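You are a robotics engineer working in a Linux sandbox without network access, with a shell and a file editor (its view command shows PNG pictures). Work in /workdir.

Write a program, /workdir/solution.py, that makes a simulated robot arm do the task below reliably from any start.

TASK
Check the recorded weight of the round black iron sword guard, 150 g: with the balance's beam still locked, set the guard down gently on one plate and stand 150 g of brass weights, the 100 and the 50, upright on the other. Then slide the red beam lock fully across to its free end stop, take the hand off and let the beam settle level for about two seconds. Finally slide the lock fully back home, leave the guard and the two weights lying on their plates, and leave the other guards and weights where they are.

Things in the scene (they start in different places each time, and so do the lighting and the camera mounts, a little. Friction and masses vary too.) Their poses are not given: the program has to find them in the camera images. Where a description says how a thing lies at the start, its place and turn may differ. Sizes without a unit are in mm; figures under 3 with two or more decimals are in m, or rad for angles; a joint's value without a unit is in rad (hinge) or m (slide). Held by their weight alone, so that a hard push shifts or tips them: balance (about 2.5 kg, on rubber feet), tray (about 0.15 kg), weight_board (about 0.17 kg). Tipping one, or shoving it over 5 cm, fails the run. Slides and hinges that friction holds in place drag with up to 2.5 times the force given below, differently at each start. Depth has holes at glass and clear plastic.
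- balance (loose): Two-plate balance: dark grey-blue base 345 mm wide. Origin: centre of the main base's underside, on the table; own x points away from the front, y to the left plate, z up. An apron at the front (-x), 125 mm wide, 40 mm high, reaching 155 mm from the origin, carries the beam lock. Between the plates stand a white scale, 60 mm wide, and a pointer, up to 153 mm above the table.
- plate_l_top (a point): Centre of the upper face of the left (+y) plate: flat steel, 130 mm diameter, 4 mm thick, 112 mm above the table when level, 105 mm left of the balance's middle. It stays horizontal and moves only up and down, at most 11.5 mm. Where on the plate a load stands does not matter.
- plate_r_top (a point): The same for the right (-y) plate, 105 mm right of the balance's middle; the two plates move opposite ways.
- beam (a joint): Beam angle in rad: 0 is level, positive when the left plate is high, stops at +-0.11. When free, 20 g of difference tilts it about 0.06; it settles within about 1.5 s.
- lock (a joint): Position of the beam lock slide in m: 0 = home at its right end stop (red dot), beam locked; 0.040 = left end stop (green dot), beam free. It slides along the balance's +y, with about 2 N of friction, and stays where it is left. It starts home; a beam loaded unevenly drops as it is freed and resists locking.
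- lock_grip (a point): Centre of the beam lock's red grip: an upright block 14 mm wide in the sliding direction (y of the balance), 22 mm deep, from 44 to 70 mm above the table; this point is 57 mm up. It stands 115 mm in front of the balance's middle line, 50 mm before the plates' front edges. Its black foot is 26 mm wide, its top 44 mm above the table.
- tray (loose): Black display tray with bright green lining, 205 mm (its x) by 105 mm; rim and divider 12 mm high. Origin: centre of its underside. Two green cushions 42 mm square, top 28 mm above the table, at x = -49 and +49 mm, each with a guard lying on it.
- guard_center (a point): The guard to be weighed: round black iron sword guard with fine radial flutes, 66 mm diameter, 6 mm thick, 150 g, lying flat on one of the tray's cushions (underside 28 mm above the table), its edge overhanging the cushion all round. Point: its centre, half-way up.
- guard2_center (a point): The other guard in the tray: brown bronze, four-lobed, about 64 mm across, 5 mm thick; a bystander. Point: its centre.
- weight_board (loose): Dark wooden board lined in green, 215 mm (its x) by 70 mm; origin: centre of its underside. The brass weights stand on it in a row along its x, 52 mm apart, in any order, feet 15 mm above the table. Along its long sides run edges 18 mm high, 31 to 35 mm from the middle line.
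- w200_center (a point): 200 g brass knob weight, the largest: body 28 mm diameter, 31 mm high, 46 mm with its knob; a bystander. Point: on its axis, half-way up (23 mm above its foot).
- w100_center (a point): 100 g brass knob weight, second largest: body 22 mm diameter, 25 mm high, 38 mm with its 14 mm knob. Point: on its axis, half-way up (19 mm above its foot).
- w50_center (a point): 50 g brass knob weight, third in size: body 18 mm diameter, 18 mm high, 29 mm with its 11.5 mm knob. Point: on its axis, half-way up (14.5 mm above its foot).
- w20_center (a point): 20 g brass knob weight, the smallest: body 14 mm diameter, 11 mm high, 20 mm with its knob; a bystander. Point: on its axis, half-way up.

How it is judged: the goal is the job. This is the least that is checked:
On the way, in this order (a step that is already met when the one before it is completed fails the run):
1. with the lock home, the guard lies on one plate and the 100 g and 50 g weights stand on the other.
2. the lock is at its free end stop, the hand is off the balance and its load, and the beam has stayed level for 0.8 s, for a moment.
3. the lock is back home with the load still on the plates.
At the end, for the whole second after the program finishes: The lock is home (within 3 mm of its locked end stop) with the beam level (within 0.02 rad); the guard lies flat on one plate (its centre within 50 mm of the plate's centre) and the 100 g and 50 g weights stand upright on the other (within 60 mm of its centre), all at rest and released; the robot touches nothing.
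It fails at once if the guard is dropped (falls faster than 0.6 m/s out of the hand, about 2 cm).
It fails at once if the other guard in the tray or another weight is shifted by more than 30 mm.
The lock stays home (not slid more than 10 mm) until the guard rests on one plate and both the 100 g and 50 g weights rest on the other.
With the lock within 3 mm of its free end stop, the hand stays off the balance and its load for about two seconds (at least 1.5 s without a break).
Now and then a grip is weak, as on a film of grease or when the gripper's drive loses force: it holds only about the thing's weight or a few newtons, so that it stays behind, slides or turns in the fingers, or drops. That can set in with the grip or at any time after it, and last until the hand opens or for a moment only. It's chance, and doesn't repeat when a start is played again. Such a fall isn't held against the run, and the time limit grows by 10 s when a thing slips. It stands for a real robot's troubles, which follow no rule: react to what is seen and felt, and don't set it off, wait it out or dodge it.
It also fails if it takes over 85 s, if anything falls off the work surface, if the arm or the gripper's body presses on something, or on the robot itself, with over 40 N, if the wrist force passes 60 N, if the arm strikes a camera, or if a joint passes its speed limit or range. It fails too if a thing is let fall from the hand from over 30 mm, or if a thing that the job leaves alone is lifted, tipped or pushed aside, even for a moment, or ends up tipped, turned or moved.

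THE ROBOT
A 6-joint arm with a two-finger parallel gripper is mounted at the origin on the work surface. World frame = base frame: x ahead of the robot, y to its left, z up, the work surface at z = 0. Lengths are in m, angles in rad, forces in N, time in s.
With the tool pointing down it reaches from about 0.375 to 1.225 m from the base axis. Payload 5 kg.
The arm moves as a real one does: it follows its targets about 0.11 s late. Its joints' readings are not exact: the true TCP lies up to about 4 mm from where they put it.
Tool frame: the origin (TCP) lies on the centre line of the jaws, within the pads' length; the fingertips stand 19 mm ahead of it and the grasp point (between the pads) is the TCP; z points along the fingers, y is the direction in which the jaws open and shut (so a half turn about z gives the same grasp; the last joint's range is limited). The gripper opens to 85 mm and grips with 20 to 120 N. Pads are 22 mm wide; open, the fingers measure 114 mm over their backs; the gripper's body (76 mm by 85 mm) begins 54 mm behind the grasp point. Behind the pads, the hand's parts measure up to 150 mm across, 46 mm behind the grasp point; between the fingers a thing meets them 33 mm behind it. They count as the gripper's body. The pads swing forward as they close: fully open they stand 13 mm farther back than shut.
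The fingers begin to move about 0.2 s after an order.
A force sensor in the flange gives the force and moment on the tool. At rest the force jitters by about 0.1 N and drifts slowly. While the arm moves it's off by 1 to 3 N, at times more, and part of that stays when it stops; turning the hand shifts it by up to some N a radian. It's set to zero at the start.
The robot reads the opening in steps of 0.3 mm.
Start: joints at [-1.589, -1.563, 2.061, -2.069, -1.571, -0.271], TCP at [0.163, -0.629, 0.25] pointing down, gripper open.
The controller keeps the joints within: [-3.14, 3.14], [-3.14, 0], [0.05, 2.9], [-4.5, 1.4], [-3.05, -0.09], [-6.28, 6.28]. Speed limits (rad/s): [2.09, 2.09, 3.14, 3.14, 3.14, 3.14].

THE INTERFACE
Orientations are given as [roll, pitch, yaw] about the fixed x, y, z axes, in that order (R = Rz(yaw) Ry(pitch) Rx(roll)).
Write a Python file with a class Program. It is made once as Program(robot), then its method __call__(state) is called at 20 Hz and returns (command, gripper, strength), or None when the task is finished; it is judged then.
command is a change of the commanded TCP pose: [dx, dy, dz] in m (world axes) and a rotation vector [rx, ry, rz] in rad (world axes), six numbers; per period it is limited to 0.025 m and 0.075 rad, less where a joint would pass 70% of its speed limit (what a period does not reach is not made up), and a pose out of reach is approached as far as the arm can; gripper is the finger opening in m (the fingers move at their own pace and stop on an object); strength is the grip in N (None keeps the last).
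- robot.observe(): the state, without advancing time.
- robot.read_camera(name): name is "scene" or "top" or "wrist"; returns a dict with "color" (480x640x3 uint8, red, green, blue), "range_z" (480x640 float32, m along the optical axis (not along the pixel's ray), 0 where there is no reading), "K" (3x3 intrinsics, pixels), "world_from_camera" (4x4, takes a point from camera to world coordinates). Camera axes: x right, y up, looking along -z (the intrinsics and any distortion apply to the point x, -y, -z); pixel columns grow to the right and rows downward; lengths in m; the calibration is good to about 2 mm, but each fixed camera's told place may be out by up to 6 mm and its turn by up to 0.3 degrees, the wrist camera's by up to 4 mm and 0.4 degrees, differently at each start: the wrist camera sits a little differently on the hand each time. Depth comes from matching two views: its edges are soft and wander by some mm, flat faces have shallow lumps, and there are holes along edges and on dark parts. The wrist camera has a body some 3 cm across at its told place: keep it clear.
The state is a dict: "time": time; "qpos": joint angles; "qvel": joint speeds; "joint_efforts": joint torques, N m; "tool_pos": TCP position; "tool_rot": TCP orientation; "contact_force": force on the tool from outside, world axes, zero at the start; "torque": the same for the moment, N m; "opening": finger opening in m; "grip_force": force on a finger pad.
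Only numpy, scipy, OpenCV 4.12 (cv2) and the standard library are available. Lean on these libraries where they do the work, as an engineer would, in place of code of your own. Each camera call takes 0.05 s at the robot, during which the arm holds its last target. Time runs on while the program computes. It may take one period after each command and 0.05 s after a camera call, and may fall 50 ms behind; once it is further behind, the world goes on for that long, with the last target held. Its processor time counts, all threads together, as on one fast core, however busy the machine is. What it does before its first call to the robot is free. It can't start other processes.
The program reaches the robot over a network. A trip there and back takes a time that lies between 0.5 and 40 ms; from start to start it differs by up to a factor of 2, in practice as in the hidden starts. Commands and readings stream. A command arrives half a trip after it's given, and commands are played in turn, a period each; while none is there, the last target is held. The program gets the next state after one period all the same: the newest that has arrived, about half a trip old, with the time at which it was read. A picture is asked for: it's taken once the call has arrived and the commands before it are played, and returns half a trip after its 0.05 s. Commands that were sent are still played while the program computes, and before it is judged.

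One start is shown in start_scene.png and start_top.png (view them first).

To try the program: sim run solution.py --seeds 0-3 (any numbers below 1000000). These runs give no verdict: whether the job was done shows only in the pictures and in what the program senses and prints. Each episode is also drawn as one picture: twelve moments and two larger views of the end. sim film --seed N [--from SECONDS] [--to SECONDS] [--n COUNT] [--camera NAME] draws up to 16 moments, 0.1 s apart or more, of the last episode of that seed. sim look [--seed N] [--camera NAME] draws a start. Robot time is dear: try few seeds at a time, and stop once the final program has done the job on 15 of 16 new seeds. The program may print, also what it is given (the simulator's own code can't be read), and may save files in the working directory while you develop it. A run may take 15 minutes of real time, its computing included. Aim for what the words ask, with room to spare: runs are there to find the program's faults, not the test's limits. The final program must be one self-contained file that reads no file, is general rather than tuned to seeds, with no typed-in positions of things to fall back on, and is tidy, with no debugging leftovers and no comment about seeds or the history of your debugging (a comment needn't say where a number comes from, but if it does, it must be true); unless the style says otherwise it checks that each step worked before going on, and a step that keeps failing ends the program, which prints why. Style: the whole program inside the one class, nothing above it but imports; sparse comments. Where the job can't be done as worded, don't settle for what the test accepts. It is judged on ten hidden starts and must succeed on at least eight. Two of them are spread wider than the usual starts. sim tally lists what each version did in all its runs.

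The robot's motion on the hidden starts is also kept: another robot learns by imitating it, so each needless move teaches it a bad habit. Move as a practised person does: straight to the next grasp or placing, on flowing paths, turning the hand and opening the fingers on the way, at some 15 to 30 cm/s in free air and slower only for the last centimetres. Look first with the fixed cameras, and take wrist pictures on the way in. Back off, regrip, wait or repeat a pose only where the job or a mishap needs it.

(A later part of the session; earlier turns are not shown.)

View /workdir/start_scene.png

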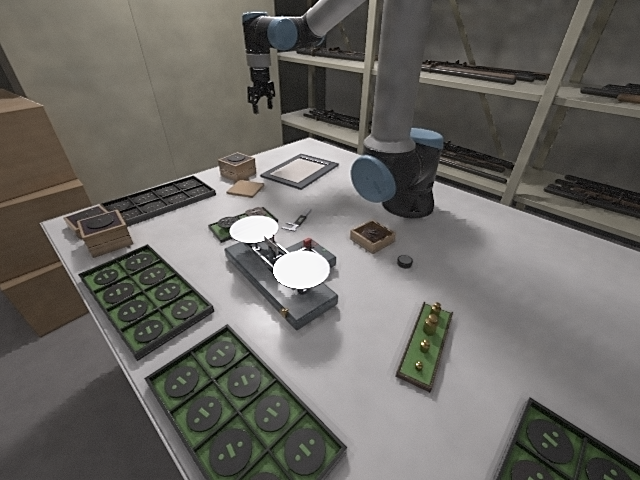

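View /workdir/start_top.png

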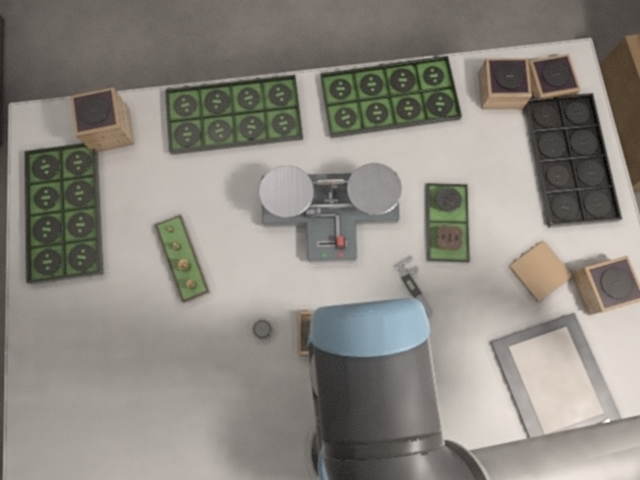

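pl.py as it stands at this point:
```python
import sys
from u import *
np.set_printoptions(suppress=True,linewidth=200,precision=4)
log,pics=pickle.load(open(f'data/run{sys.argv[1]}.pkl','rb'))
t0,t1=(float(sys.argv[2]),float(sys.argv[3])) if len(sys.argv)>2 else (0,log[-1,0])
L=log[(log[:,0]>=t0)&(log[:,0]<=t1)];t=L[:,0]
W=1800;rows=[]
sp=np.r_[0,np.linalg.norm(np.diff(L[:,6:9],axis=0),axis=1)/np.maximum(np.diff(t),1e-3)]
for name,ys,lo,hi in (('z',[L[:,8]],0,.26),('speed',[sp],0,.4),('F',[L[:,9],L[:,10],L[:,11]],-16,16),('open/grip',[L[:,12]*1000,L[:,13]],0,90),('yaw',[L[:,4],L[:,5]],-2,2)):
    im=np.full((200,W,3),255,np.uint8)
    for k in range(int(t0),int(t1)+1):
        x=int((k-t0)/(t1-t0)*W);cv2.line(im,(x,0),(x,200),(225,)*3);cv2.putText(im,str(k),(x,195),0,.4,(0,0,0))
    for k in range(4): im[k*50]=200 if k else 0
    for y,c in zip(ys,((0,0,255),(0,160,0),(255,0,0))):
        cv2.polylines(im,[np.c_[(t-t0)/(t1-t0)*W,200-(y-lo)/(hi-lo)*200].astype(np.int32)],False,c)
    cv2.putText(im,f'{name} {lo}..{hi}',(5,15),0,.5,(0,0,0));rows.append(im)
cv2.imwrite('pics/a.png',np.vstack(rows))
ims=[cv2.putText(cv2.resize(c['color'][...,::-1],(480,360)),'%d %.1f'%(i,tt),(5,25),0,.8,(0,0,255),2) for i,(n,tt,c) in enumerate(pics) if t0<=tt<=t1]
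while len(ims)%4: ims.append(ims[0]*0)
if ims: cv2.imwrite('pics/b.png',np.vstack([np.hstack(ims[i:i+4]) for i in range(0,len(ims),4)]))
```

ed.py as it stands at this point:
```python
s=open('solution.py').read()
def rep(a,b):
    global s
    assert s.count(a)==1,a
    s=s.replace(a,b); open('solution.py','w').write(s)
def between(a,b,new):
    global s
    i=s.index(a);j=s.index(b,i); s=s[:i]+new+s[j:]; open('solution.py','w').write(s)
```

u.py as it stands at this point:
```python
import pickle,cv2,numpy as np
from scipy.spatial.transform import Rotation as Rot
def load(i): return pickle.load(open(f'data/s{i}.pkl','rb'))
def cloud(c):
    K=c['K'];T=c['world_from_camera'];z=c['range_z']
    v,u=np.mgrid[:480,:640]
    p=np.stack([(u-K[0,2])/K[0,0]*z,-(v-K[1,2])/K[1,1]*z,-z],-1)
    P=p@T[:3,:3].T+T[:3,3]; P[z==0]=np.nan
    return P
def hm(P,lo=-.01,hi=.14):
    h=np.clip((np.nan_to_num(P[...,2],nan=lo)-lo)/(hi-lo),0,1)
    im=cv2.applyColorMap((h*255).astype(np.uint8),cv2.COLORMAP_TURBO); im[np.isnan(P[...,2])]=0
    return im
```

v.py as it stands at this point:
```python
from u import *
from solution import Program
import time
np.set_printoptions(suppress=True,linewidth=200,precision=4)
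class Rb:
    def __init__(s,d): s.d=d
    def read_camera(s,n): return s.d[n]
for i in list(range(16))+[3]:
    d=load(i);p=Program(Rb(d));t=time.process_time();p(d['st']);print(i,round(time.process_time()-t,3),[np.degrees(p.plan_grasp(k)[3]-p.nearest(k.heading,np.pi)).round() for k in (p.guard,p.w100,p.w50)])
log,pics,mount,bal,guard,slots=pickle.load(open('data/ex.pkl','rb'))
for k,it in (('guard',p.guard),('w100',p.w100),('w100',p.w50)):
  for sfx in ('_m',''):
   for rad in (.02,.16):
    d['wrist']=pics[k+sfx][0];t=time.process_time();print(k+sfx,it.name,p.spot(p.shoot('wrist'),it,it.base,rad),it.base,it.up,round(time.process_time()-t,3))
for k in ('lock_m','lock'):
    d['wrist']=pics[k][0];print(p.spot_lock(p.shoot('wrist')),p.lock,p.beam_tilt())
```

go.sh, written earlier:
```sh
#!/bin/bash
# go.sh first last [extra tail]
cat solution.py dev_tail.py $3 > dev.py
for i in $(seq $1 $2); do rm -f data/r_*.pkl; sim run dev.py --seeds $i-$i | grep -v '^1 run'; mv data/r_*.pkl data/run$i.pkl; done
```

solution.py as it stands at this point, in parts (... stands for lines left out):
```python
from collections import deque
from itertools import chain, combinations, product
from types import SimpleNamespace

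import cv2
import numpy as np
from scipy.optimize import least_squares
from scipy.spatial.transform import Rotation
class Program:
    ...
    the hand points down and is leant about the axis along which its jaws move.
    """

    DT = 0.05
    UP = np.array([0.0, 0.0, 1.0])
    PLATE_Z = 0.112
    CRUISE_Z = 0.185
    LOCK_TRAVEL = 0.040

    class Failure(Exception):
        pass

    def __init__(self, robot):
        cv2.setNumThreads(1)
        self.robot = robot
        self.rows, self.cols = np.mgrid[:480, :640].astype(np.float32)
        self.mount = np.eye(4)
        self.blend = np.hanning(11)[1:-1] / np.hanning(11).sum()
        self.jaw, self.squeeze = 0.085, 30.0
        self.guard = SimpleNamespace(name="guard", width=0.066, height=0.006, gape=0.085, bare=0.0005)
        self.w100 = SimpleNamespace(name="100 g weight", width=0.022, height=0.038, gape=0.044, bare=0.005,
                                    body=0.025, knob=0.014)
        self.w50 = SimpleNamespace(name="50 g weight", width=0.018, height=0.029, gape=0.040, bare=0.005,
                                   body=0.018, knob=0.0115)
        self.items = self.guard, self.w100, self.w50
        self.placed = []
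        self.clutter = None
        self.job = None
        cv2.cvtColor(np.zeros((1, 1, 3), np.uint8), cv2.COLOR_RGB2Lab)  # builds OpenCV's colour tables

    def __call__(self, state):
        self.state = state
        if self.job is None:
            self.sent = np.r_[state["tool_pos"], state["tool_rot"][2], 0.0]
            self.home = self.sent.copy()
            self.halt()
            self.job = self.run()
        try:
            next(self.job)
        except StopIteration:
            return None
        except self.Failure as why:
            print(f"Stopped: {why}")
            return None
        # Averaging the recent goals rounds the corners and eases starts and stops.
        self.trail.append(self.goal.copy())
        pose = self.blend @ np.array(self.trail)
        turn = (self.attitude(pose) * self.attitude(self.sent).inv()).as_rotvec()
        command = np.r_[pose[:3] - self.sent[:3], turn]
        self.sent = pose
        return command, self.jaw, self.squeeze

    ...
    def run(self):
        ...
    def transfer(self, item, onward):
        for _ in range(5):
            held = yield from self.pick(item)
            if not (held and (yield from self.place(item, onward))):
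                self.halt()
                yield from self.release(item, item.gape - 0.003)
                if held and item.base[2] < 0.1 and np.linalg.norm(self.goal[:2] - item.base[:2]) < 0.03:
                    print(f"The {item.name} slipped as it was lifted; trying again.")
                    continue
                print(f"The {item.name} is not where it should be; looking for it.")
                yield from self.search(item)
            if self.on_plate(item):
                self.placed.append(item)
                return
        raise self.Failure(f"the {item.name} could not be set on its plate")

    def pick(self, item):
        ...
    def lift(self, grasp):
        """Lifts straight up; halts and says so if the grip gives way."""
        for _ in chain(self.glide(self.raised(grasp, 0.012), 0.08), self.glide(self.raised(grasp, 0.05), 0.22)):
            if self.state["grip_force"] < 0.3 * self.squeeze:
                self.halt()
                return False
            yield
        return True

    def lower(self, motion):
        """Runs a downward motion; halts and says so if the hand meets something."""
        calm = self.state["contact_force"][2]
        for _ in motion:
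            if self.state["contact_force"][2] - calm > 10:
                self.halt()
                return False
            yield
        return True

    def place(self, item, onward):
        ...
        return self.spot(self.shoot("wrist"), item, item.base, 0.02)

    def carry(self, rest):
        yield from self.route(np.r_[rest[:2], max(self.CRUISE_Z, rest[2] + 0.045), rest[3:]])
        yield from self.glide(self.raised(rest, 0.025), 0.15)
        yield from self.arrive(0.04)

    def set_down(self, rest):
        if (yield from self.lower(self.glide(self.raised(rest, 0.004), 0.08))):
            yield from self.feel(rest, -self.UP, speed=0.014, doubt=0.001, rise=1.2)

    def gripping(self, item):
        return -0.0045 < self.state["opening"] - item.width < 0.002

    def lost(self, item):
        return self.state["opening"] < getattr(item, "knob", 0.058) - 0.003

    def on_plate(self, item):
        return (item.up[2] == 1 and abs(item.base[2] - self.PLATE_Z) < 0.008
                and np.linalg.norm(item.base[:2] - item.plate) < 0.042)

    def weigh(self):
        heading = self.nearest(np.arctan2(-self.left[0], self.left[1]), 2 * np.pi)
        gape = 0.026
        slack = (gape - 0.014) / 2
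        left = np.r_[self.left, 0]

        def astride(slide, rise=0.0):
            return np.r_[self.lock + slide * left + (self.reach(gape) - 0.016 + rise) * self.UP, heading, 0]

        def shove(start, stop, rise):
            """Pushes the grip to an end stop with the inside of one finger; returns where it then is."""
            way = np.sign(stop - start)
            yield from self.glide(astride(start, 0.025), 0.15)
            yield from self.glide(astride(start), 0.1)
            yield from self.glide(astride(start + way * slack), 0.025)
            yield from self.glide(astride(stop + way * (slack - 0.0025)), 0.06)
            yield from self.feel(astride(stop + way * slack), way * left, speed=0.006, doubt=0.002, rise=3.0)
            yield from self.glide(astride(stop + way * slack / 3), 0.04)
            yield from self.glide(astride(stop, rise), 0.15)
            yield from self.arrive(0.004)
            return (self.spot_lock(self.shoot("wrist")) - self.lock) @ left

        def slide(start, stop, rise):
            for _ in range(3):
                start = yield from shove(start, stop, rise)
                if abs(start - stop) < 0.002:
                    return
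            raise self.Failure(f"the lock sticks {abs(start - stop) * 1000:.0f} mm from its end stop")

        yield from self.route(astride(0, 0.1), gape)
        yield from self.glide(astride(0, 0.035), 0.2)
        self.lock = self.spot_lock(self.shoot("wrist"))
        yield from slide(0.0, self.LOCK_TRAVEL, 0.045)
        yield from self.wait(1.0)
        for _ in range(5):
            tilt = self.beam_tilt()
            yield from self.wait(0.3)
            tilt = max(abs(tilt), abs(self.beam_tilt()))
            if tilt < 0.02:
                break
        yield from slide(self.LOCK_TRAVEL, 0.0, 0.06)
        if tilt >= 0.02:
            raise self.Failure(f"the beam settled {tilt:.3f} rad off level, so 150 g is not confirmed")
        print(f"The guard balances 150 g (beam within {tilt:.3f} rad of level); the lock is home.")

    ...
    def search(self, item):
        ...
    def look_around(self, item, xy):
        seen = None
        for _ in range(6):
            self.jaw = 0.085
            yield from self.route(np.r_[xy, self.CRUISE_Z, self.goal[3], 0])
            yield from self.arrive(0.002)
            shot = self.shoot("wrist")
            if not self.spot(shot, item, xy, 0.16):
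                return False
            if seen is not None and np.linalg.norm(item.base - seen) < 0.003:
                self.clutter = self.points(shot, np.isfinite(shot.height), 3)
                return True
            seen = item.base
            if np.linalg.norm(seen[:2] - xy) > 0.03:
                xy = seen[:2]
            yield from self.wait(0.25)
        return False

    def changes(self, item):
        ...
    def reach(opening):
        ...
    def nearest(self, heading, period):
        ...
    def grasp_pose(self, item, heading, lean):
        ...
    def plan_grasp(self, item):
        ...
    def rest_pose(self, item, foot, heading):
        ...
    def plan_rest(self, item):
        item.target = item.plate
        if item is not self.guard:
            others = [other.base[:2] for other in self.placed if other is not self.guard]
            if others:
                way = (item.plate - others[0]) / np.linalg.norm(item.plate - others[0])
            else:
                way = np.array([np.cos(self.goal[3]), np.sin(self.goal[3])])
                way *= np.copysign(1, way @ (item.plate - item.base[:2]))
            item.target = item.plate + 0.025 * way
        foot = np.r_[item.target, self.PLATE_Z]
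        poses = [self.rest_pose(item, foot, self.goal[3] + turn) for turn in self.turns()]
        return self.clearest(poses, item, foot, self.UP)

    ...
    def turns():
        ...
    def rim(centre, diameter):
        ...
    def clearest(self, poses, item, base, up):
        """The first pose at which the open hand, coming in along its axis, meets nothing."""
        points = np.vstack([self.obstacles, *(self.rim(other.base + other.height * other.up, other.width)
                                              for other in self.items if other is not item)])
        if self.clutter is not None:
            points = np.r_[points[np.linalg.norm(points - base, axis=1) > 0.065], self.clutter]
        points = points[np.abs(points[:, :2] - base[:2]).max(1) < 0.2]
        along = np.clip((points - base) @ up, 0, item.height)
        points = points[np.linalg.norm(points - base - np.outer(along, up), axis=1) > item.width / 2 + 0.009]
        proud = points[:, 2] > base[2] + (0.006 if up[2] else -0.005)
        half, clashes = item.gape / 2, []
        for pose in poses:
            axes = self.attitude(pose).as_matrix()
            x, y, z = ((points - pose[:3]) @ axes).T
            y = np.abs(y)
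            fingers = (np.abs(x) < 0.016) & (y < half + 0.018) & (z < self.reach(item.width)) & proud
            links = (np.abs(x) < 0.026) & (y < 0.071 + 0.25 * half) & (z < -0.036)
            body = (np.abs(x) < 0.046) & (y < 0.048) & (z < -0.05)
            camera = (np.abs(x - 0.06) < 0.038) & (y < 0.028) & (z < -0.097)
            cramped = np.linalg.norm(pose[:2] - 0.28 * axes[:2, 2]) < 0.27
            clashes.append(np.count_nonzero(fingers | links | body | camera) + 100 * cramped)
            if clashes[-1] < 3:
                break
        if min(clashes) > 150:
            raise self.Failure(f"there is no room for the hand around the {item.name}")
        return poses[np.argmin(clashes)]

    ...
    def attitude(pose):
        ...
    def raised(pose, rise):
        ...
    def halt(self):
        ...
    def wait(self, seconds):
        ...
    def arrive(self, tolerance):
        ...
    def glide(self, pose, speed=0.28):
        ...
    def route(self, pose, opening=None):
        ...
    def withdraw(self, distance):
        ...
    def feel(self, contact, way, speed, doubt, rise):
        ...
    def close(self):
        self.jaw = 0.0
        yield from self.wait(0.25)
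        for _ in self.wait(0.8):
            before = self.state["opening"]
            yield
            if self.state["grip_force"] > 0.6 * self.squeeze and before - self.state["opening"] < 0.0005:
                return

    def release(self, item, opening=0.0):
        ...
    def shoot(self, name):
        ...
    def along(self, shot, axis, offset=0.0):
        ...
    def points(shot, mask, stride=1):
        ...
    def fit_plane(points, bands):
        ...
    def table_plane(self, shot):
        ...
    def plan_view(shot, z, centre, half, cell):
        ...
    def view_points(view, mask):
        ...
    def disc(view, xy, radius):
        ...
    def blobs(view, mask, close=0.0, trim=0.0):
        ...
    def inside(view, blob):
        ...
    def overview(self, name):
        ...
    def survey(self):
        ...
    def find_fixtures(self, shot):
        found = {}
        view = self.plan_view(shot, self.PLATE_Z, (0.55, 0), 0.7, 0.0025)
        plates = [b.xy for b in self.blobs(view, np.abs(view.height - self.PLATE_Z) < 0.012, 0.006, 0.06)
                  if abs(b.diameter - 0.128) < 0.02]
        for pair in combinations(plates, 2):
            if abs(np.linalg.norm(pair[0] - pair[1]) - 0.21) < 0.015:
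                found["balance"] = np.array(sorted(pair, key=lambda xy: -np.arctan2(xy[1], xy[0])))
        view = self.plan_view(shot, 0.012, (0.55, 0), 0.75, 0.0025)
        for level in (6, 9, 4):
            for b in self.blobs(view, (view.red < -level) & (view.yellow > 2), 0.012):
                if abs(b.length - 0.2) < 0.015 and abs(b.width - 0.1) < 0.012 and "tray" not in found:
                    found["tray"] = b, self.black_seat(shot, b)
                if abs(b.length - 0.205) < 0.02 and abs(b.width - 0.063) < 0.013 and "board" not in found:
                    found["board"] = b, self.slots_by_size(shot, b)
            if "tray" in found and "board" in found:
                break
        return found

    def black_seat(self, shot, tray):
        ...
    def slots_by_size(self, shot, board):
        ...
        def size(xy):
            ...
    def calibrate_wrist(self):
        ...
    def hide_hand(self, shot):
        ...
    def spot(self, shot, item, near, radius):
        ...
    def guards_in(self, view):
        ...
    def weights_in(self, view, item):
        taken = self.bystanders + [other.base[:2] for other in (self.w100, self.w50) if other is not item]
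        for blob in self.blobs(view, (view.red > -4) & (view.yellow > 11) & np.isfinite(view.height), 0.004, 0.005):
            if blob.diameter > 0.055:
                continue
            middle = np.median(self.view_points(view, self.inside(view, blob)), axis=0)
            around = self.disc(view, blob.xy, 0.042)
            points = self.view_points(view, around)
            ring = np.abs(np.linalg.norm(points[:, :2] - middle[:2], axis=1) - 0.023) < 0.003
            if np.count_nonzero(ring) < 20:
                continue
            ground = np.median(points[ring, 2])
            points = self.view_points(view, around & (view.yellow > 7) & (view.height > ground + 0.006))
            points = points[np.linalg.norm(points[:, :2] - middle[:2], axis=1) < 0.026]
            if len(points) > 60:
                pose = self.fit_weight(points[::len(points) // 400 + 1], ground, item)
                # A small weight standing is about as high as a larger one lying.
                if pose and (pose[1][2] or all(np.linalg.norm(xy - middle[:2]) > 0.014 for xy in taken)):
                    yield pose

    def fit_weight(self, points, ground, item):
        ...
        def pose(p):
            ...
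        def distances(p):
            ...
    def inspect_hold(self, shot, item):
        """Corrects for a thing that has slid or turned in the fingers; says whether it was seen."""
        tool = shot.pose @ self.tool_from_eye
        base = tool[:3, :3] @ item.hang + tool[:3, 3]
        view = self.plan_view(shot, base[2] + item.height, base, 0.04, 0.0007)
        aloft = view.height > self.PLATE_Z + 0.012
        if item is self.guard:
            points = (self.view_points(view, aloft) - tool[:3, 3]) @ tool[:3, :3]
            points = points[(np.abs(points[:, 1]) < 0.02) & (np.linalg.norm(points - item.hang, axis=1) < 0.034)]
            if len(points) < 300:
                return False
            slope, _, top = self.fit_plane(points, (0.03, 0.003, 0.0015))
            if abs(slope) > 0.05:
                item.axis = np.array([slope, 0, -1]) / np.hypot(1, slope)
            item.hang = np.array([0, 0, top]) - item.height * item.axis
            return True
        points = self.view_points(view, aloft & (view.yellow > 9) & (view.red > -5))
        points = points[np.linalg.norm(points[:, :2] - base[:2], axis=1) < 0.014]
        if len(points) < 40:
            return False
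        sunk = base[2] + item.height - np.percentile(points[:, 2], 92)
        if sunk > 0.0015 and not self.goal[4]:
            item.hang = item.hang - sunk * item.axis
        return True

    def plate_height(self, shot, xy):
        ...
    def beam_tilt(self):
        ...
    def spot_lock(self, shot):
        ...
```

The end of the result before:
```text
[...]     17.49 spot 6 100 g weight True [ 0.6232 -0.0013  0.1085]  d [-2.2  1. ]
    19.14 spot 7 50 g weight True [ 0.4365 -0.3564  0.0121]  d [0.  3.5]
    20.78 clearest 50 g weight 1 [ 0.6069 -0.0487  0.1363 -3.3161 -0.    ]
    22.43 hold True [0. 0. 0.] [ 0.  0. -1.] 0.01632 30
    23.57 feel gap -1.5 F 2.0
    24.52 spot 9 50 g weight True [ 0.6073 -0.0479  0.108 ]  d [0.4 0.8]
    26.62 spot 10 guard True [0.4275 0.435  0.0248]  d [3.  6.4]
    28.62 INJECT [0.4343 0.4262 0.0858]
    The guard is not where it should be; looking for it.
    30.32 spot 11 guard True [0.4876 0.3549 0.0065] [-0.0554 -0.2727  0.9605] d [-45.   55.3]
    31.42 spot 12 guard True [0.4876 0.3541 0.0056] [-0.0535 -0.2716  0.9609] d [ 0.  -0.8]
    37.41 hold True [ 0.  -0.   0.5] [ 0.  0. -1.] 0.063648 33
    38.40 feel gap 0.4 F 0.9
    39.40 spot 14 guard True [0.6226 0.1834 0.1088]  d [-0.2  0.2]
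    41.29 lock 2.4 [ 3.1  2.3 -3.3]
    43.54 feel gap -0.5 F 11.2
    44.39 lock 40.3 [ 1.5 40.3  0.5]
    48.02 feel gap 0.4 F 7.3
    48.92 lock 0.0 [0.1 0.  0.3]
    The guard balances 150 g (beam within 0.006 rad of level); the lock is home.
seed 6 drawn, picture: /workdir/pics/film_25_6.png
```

```bash
cd /workdir; python3 pl.py 6; sim film --seed 6 --from 4 --to 18 --n 16
```

View /workdir/pics/b.png

View /workdir/pics/a.png

```text
picture: /workdir/pics/part_0_6.png
```

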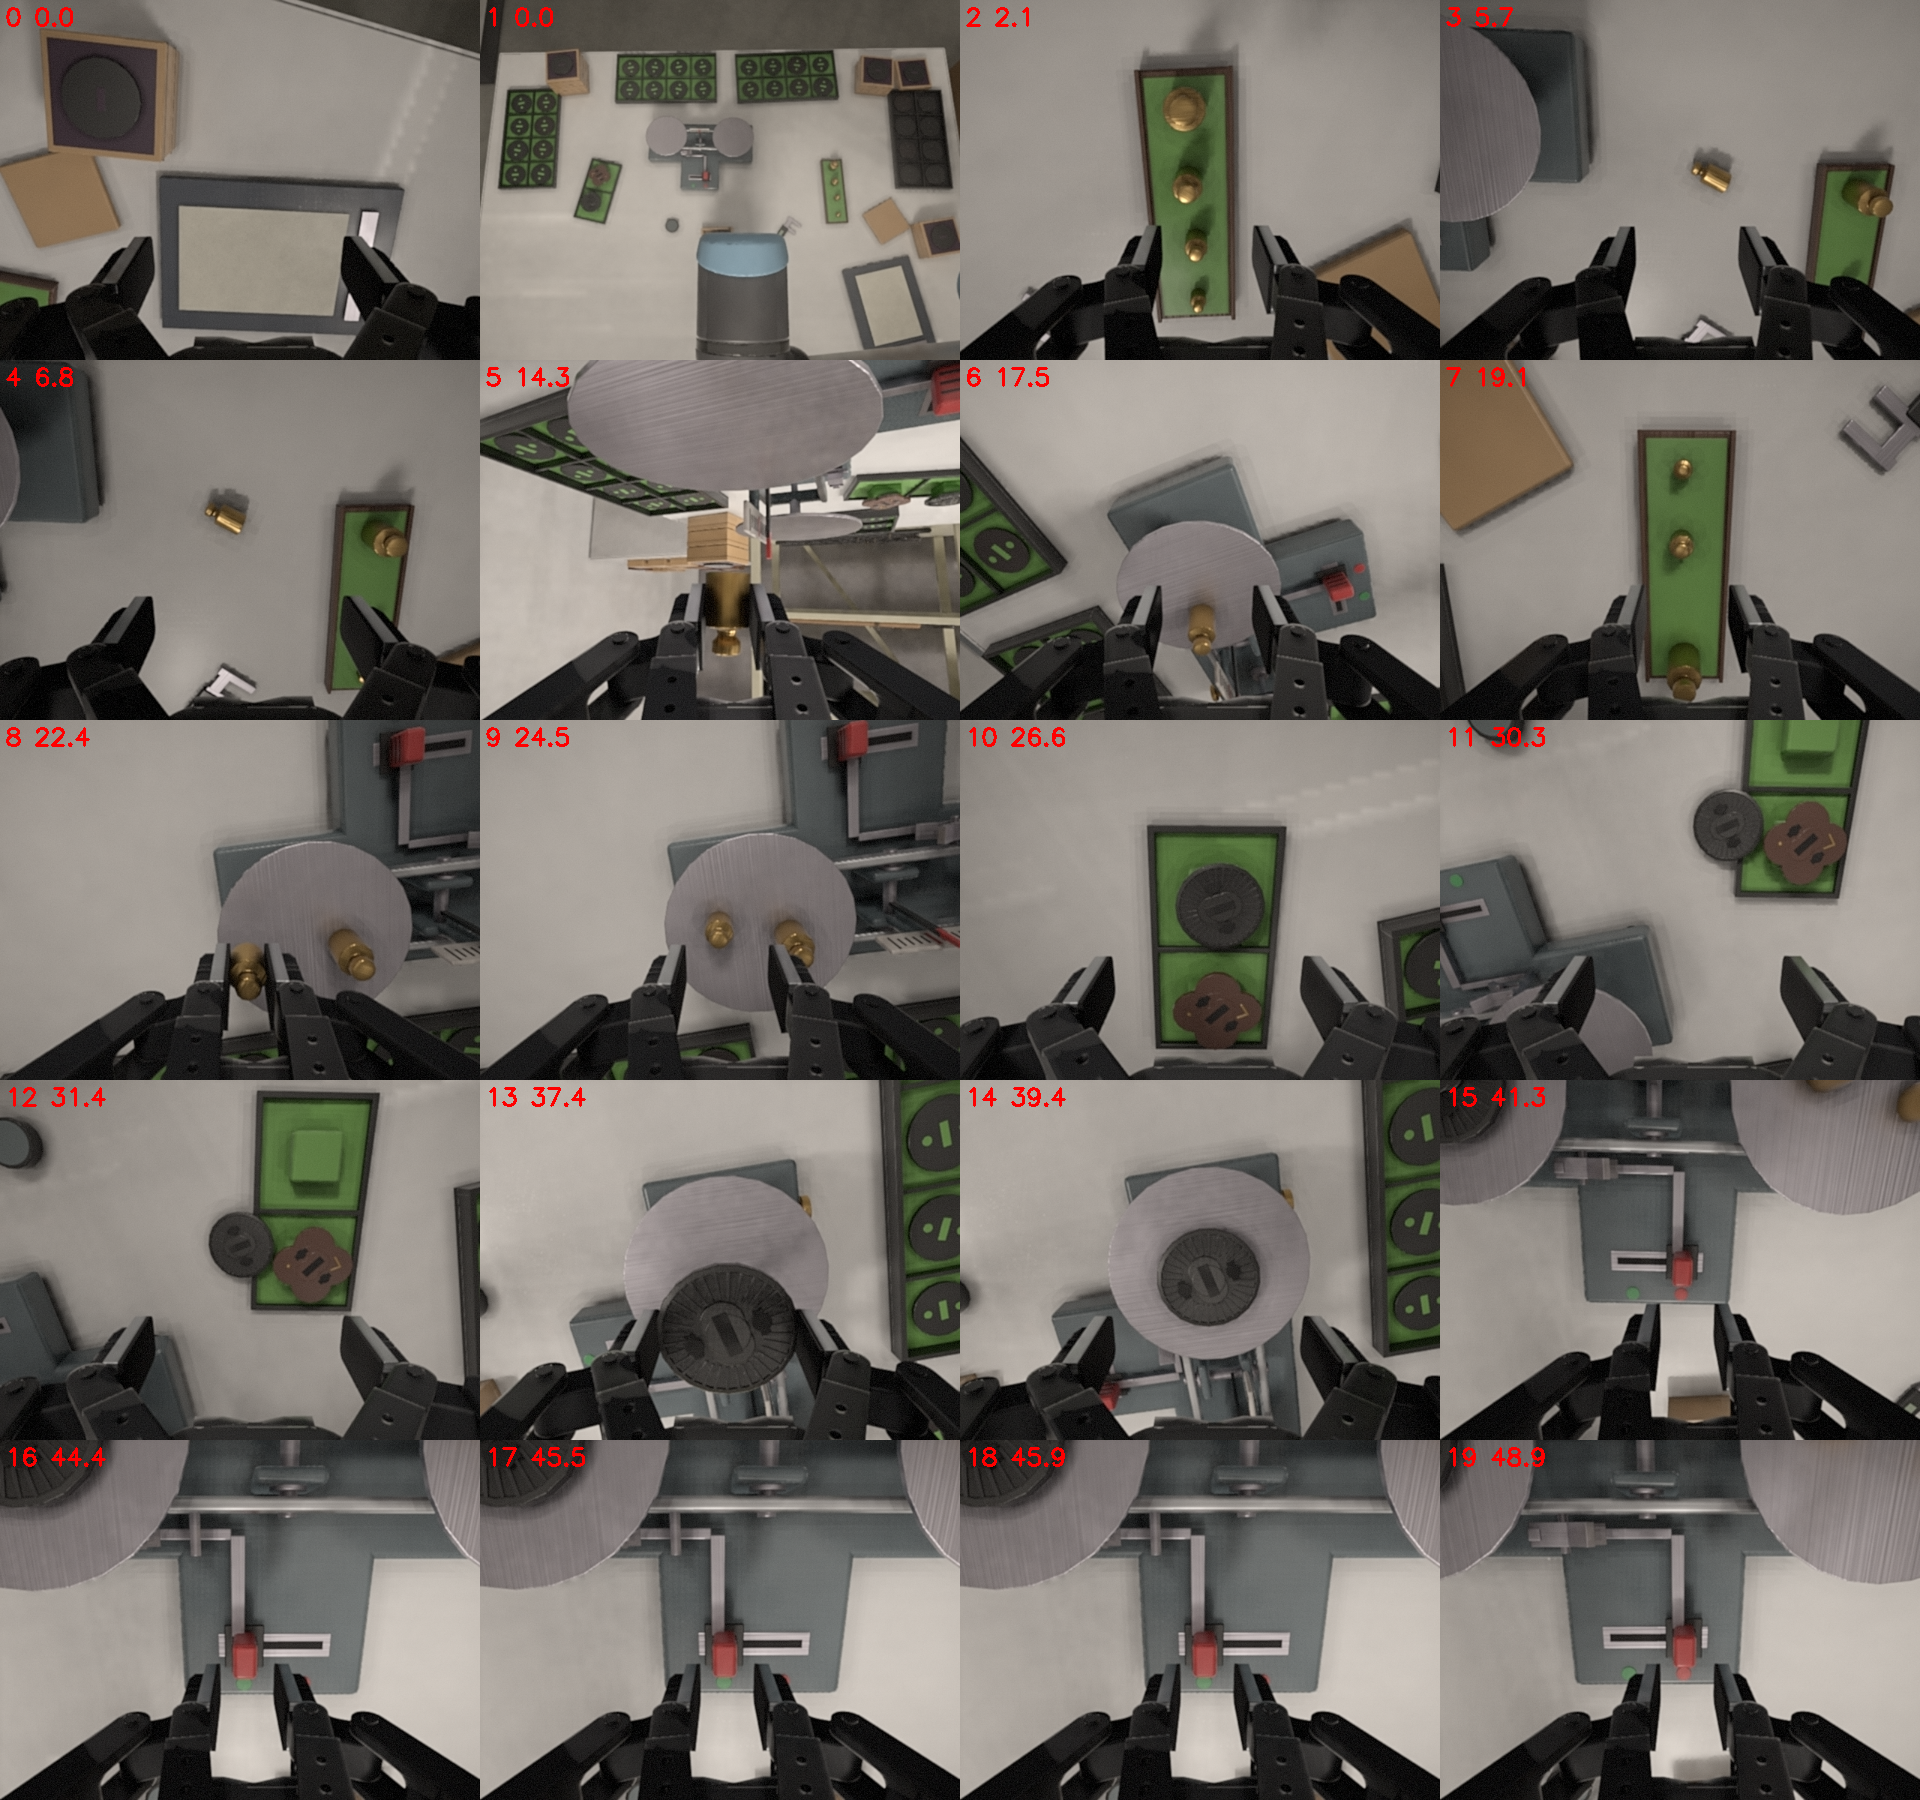

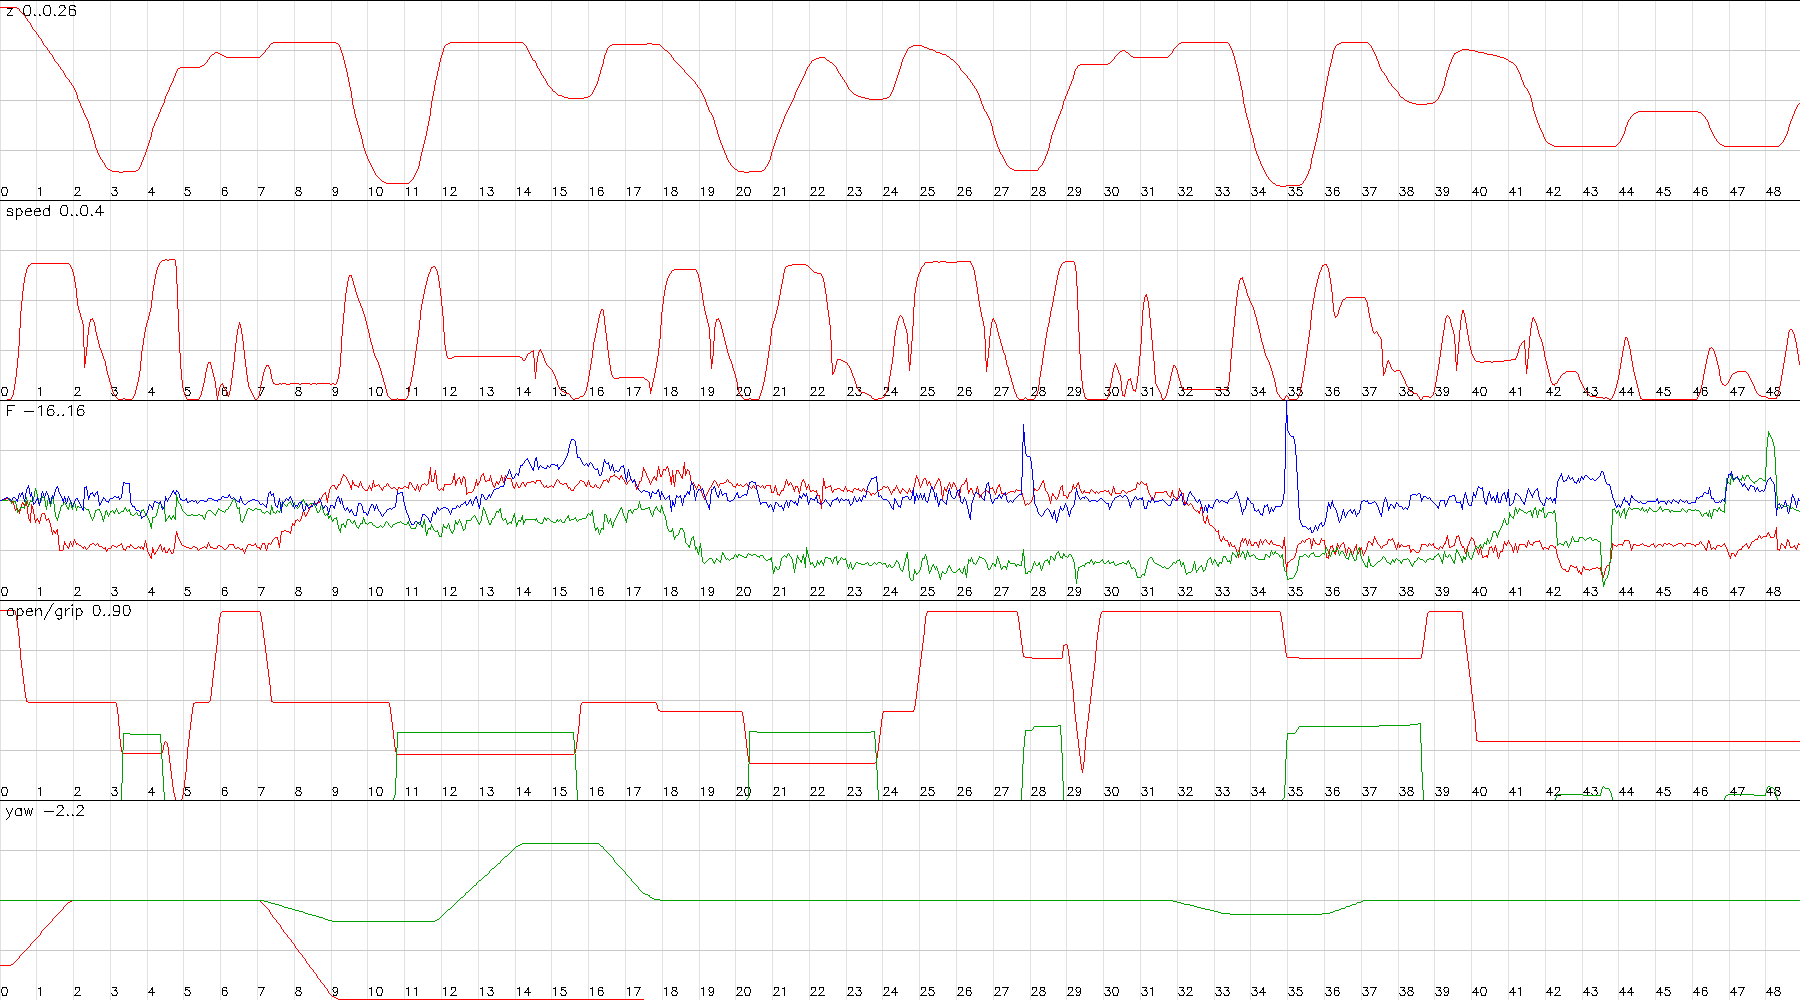

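```bash
cd /workdir; python3 - <<'E'
from ed import *
rep("    LOCK_TRAVEL = 0.040\n","    LOCK_TRAVEL = 0.040\n    GRIP = 30.0\n")
rep("self.jaw, self.squeeze = 0.085, 30.0","self.jaw = 0.085")
rep("return command, self.jaw, self.squeeze","return command, self.jaw, self.GRIP")
rep('''            if self.state["grip_force"] < 0.3 * self.squeeze:
''','''            if self.weak():
''')
rep("0.6 * self.squeeze","0.6 * self.GRIP")
rep('''    def gripping(self''','''    def weak(self):
        return self.state["grip_force"] < 0.4 * self.GRIP

    def gripping(self''')
between("    def set_down(","    def weak(",'''    def set_down(self, rest):
        # Once the grip has given way, the thing may hang lower than it was seen to.
        descent = takewhile(lambda _: not self.weak(), self.glide(self.raised(rest, 0.004), 0.07))
        if (yield from self.lower(descent)):
            yield from self.feel(rest, -self.UP, speed=0.014, doubt=0.001, rise=1.2)

''')
rep("combinations, product","combinations, product, takewhile")
rep('''- calm > 10:
                self.halt()''','''- calm > 9:
                self.recoil()''')
rep('''                self.halt()
                self.goal[:3] = self.state["tool_pos"]
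''','''                self.recoil()
''')
between("    def halt(","    def wait(",'''    def halt(self, pose=None):
        self.goal = (self.sent if pose is None else pose).copy()
        self.trail = deque([self.goal.copy()] * len(self.blend), len(self.blend))

    def recoil(self):
        """Takes back what has been commanded beyond the hand's present place."""
        self.halt(np.r_[self.state["tool_pos"], self.sent[3:]])

''')
rep("self.nearest(np.arctan2(-self.left[0], self.left[1]), 2 * np.pi)","np.arctan2(-self.left[0], self.left[1])")
rep("axes[:2, 2]) < 0.27\n","axes[:2, 2]) < 0.27 or abs(pose[3]) > 4.7\n")
rep('''                way = (item.plate - others[0]) / np.linalg.norm(item.plate - others[0])
''','''                off = max(np.linalg.norm(item.plate - others[0]), 1e-6)
                way = (item.plate - others[0]) / off * np.clip(0.05 - off, 0.02, 0.038)
''')
rep("way *= np.copysign(1, way","way *= np.copysign(0.025, way")
rep("item.plate + 0.025 * way","item.plate + way")
rep("item.plate) < 0.042)","item.plate) < (0.038 if item is self.guard else 0.048))")
rep('''        for _ in range(5):
            held =''','''        neighbours = []
        for _ in range(5):
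            held =''')
rep('''                yield from self.search(item)
            if self.on_plate(item):
                self.placed.append(item)
                return
        raise self.Failure(f"the {item.name} could not be set on its plate")
''','''                neighbours += [other for other in self.placed if all(other is not n for n in neighbours)
                               and np.linalg.norm(other.base[:2] - self.goal[:2]) < 0.12]
                yield from self.search(item)
            if self.on_plate(item):
                break
        else:
            raise self.Failure(f"the {item.name} could not be set on its plate")
        self.placed.append(item)
        self.clutter = None
        for other in neighbours:
            yield from self.search(other)
            if not self.on_plate(other):
                self.placed = [thing for thing in self.placed if thing is not other]
                yield from self.transfer(other, onward)
''')
rep('''        for level in (6, 9, 4):
            for b in self.blobs(view, (view.red < -level) & (view.yellow > 2), 0.012):''','''        for bridge, level in product((0.012, 0.0), (6, 9, 4)):
            for b in self.blobs(view, (view.red < -level) & (view.yellow > 2), bridge):''')
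rep('''            if abs(slope) > 0.05:
''','''            if abs(slope) > 0.05:
                slope = np.clip(slope, -0.8, 0.8)
''')
E
cat > v.py <<'E'
from u import *
from solution import Program
import copy,glob
np.set_printoptions(suppress=True,linewidth=200,precision=4)
class Rb:
    def __init__(s,d): s.d=d;s.n=0
    def read_camera(s,n): s.n+=1;return s.d[n]
def mod(c,g,cast):
    c=dict(c);c['color']=np.clip(c['color']*g*np.array(cast),0,255).astype(np.uint8);return c
for i in range(16):
    d=load(i);p=Program(Rb(d));p(d['st'])
    w=p.shoot('wrist');lab=np.median(cv2.cvtColor(w.color,cv2.COLOR_RGB2Lab)[abs(w.height+.002)<.003],0)
    out=[]
    for g,cast in ((.6,(1,1,1)),(1.4,(1,1,1)),(1,(1.05,1,.93)),(1,(.95,1,1.06))):
        e={**d,'top':mod(d['top'],g,cast),'scene':mod(d['scene'],g,cast)};q=Program(Rb(e));r=q(d['st'])
        out.append(r and (q.robot.n,round(1000*max(np.linalg.norm(a.base-b.base) for a,b in zip(p.items,q.items)))))
    print(i,lab,out,list(p.find_fixtures(p.overview('scene'))))
for i in (3,4,5,7,8,9):
    log,pics=pickle.load(open(f'data/run{i}.pkl','rb'));d=load(i);p=Program(Rb(d));p(d['st'])
    for it in p.items:
        b0=it.base
        for k,(n,t,c) in enumerate(pics[2:],2):
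            if np.linalg.norm(c['world_from_camera'][:2,3]-b0[:2])<.1 and c['world_from_camera'][2,3]<.29:
                out=[]
                for g,cast in ((1,(1,1,1)),(.6,(1,1,1)),(1.4,(1,1,1)),(1,(1.05,1,.93)),(1,(.95,1,1.06))):
                    d['wrist']=mod(c,g,cast);it.base=b0;ok=p.spot(p.shoot('wrist'),it,b0,.028);out.append(((it.base-b0)[:2]*1000).round(1).tolist() if ok else None)
                print(i,it.name,k,out);break
E
python3 v.py
```

```text
0 [178. 129. 133.] [(2, 1), (2, 0), (2, 0), (2, 0)] ['balance', 'board', 'tray']
1 [163. 129. 132.] [(2, 0), (2, 0), (2, 0), (2, 0)] ['balance', 'board', 'tray']
2 [174. 130. 133.] [(2, 1), (2, 0), (2, 0), (2, 0)] ['balance', 'tray', 'board']
3 [175. 129. 133.] [(2, 0), (2, 0), (2, 1), (2, 1)] ['balance', 'board']
4 [175. 129. 133.] [(2, 1), (2, 0), (2, 0), (2, 0)] ['balance', 'board']
5 [176. 130. 132.] [(2, 0), (2, 0), (2, 0), (2, 0)] ['balance', 'tray', 'board']
6 [154. 129. 133.] [(2, 1), (2, 1), (2, 2), (2, 1)] ['balance', 'tray', 'board']
7 [163. 129. 132.] [(2, 0), (2, 1), (2, 1), (2, 0)] ['balance', 'board']
8 [164. 130. 132.] [(2, 1), (2, 0), (2, 0), (2, 1)] ['balance', 'tray']
9 [181. 129. 133.] [(2, 0), (2, 0), (2, 1), (2, 1)] ['balance', 'tray', 'board']
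10 [172. 129. 132.] [(2, 1), (2, 1), (2, 1), (2, 1)] ['balance', 'board']
11 [163. 129. 132.] [(2, 0), (2, 1), (2, 1), (2, 1)] ['balance', 'tray']
12 [171. 129. 131.] [(2, 0), (2, 0), (2, 1), (2, 0)] ['balance', 'board']
13 [172. 130. 133.] [(2, 3), (2, 3), (2, 1), (2, 2)] ['balance', 'board']
14 [174. 129. 133.] [(2, 0), (2, 0), (2, 0), (2, 1)] ['balance', 'tray', 'board']
15 [169. 129. 131.] [(2, 0), (2, 0), (2, 1), (2, 0)] ['balance', 'tray', 'board']
3 guard 2 [[2.1, 9.2], [2.6, 9.0], [1.9, 9.0], [3.0, 9.1], [1.9, 8.9]]
3 100 g weight 5 [[-0.5, 3.8], [-0.5, 3.8], [-0.5, 3.8], [-0.6, 3.7], [-0.5, 3.8]]
3 50 g weight 8 [[-1.9, 4.8], [-1.9, 4.8], [-1.9, 4.8], [-1.9, 4.8], [-1.9, 4.8]]
4 guard 2 [[9.2, 3.9], [8.9, 4.0], [9.1, 5.0], [9.0, 4.3], [9.1, 3.7]]
4 100 g weight 5 [[-0.9, 2.0], [-0.9, 2.0], [-0.9, 2.0], None, [-0.9, 2.0]]
4 50 g weight 5 [None, None, None, None, None]
5 guard 8 [[-2.1, 5.7], [-2.1, 5.8], [-2.1, 5.6], [-2.1, 5.8], [-1.9, 5.9]]
5 100 g weight 2 [[6.4, 6.3], [6.4, 6.3], [6.4, 6.3], [6.4, 6.3], [6.4, 6.3]]
5 50 g weight 2 [[1.6, 5.9], [1.6, 6.0], [1.6, 6.0], [1.6, 5.9], [1.6, 5.9]]
7 guard 2 [[-0.4, 4.0], [-1.0, 4.8], [-1.1, 5.1], [-1.0, 4.8], [-1.1, 5.1]]
7 100 g weight 5 [[-2.2, 4.9], [-2.2, 4.9], [-2.1, 4.9], [-2.2, 4.9], [-2.2, 4.9]]
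7 50 g weight 5 [[-3.5, 3.3], [-3.5, 3.3], [-3.5, 3.3], [-3.5, 3.3], [-3.5, 3.3]]
8 guard 11 [[-4.6, 9.0], [-4.5, 9.0], [-4.2, 9.5], [-4.5, 8.9], [-4.2, 9.3]]
8 100 g weight 2 [[-0.4, 8.8], [-0.4, 8.8], [-0.4, 8.9], [-0.4, 8.9], [-0.4, 8.9]]
8 50 g weight 2 [[0.2, 8.5], [0.2, 8.5], [0.2, 8.5], [0.2, 8.5], [0.2, 8.5]]
9 guard 8 [[-7.3, 3.4], [-6.8, 4.2], [-7.5, 3.5], [-7.1, 3.1], [-7.4, 3.3]]
9 100 g weight 2 [[-6.8, 0.2], [-6.8, 0.2], [-6.8, 0.2], [-6.8, 0.2], [-6.8, 0.2]]
9 50 g weight 5 [[-7.4, 8.2], [-7.4, 8.2], [-7.4, 8.2], None, [-7.4, 8.2]]
```

```bash
cd /workdir; python3 - <<'E'
from ed import *
between("        for blob in self.blobs(view, (view.red > -4) & (view.yellow > 11)","            middle = np.median(self.view",'''        brass = []
        for level in (11, 17):
            mask = (view.red > -4) & (view.yellow > level) & np.isfinite(view.height)
            brass += [b for b in self.blobs(view, mask, 0.004, 0.005)
                      if b.diameter < 0.055 and all(np.linalg.norm(b.xy - other.xy) > 0.015 for other in brass)]
        for blob in brass:
''')
E
python3 v.py | tail -18 | grep -c None
cat > inj2.py <<'E'

Dev=Program
class Program(Dev):
    once=True;fake=3
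    def place(s,item,onward):
        s.cur=item; return (yield from Dev.place(s,item,onward))
    def weak(s):
        if s.state['opening']>.06 and s.fake>0:
            s.fake-=1; return s.fake==0
        return Dev.weak(s)
    def set_down(s,rest):
        if s.cur is s.w50 and s.once:
            s.once=False; s.jaw=.024; yield; yield; yield; s.jaw=0.
        yield from Dev.set_down(s,rest)
E
sed "s/__PLAN__/{'50 g weight':.045,'guard':.085}/" inj.py > inj1.py
cat >> inj1.py <<'E'
    def search(s,item):
        s.blind=2; yield from Dev.search(s,item)
    def look_around(s,item,xy):
        if s.blind>0:
            s.blind-=1; return False
        return (yield from Dev.look_around(s,item,xy))
    def changes(s,item):
        r=Dev.changes(s,item); s.say('changes',r); return r
E
./go.sh 0 0 inj2.py; ./go.sh 1 1 inj1.py
```

```text
1
seed 0: stopped at 5.34 s: the force at the wrist passed 60 N (5.34 s)
  peaks (forces smoothed over 0.04 s; joint_speed as a share of its limit): {'wrist_N': 60.04, 'joint_speed': 0.23}
  printed:
    2.09 spot 2 guard True [ 0.3738 -0.3356  0.0249]  d [-1.9  5.4]
    The grip on the guard is weak; setting it back to grip again.
    The grip on the guard is weak; setting it back to grip again.
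seed 0 drawn, picture: /workdir/pics/film_26_0.png
seed 1: ran (51.43 s)
  peaks (forces smoothed over 0.04 s; joint_speed as a share of its limit): {'wrist_N': 53.97, 'joint_speed': 0.28}
  printed:
    2.77 spot 2 guard True [ 0.6431 -0.2516  0.025 ]  d [ 4.8 -8.9]
    5.01 INJECT [ 0.6269 -0.2137  0.1276]
    The guard is not where it should be; looking for it.
    9.31 changes [array([ 0.5866, -0.1394])]
    12.30 spot 4 guard True [ 0.5913 -0.1434 -0.0032]  d [ 4.7 -4. ]
    12.64 spot 5 guard True [ 0.5912 -0.1435 -0.0033]  d [ 4.6 -4.2]
    12.64 clearest guard 15 [ 0.5912 -0.1435  0.0097 -1.2607  0.    ]
    13.49 spot 6 guard True [ 0.5919 -0.1432 -0.0031]  d [0.6 0.2]
    The guard is not where it should be; looking for it.
    18.64 changes [array([ 0.5866, -0.1394])]
    21.63 spot 8 guard True [ 0.5912 -0.1428 -0.0033]  d [ 4.6 -3.4]
    21.98 spot 9 guard True [ 0.5912 -0.1433 -0.0032]  d [ 4.6 -3.9]
    21.98 clearest guard 15 [ 0.5912 -0.1433  0.0098 -1.2607  0.    ]
    22.82 spot 10 guard True [ 0.5921 -0.1432 -0.0031]  d [0.8 0. ]
    The guard is not where it should be; looking for it.
    27.97 changes [array([ 0.5866, -0.1395])]
    30.97 spot 12 guard True [ 0.591  -0.1433 -0.0032]  d [ 4.4 -3.9]
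    31.31 spot 13 guard True [ 0.5912 -0.1435 -0.0032]  d [ 4.6 -4. ]
    31.31 clearest guard 15 [ 0.5912 -0.1435  0.0097 -1.2607  0.    ]
    32.15 spot 14 guard True [ 0.592  -0.1433 -0.0032]  d [0.7 0.1]
    The guard is not where it should be; looking for it.
    37.34 changes [array([ 0.5865, -0.1396])]
    40.34 spot 16 guard True [ 0.5914 -0.1435 -0.0033]  d [ 4.9 -3.9]
    40.69 spot 17 guard True [ 0.5912 -0.1429 -0.0032]  d [ 4.7 -3.3]
    40.69 clearest guard 15 [ 0.5912 -0.1429  0.0098 -1.2607  0.    ]
    41.53 spot 18 guard True [ 0.5918 -0.1432 -0.0031]  d [ 0.5 -0.3]
    The guard is not where it should be; looking for it.
    46.67 changes [array([ 0.5866, -0.1394])]
    49.67 spot 20 guard True [ 0.5915 -0.1433 -0.0032]  d [ 4.9 -3.9]
    50.02 spot 21 guard True [ 0.5912 -0.1432 -0.0032]  d [ 4.5 -3.8]
    Stopped: the guard could not be set on its plate
seed 1 drawn, picture: /workdir/pics/film_27_1.png
mv: cannot stat 'data/r_*.pkl': No such file or directory
```

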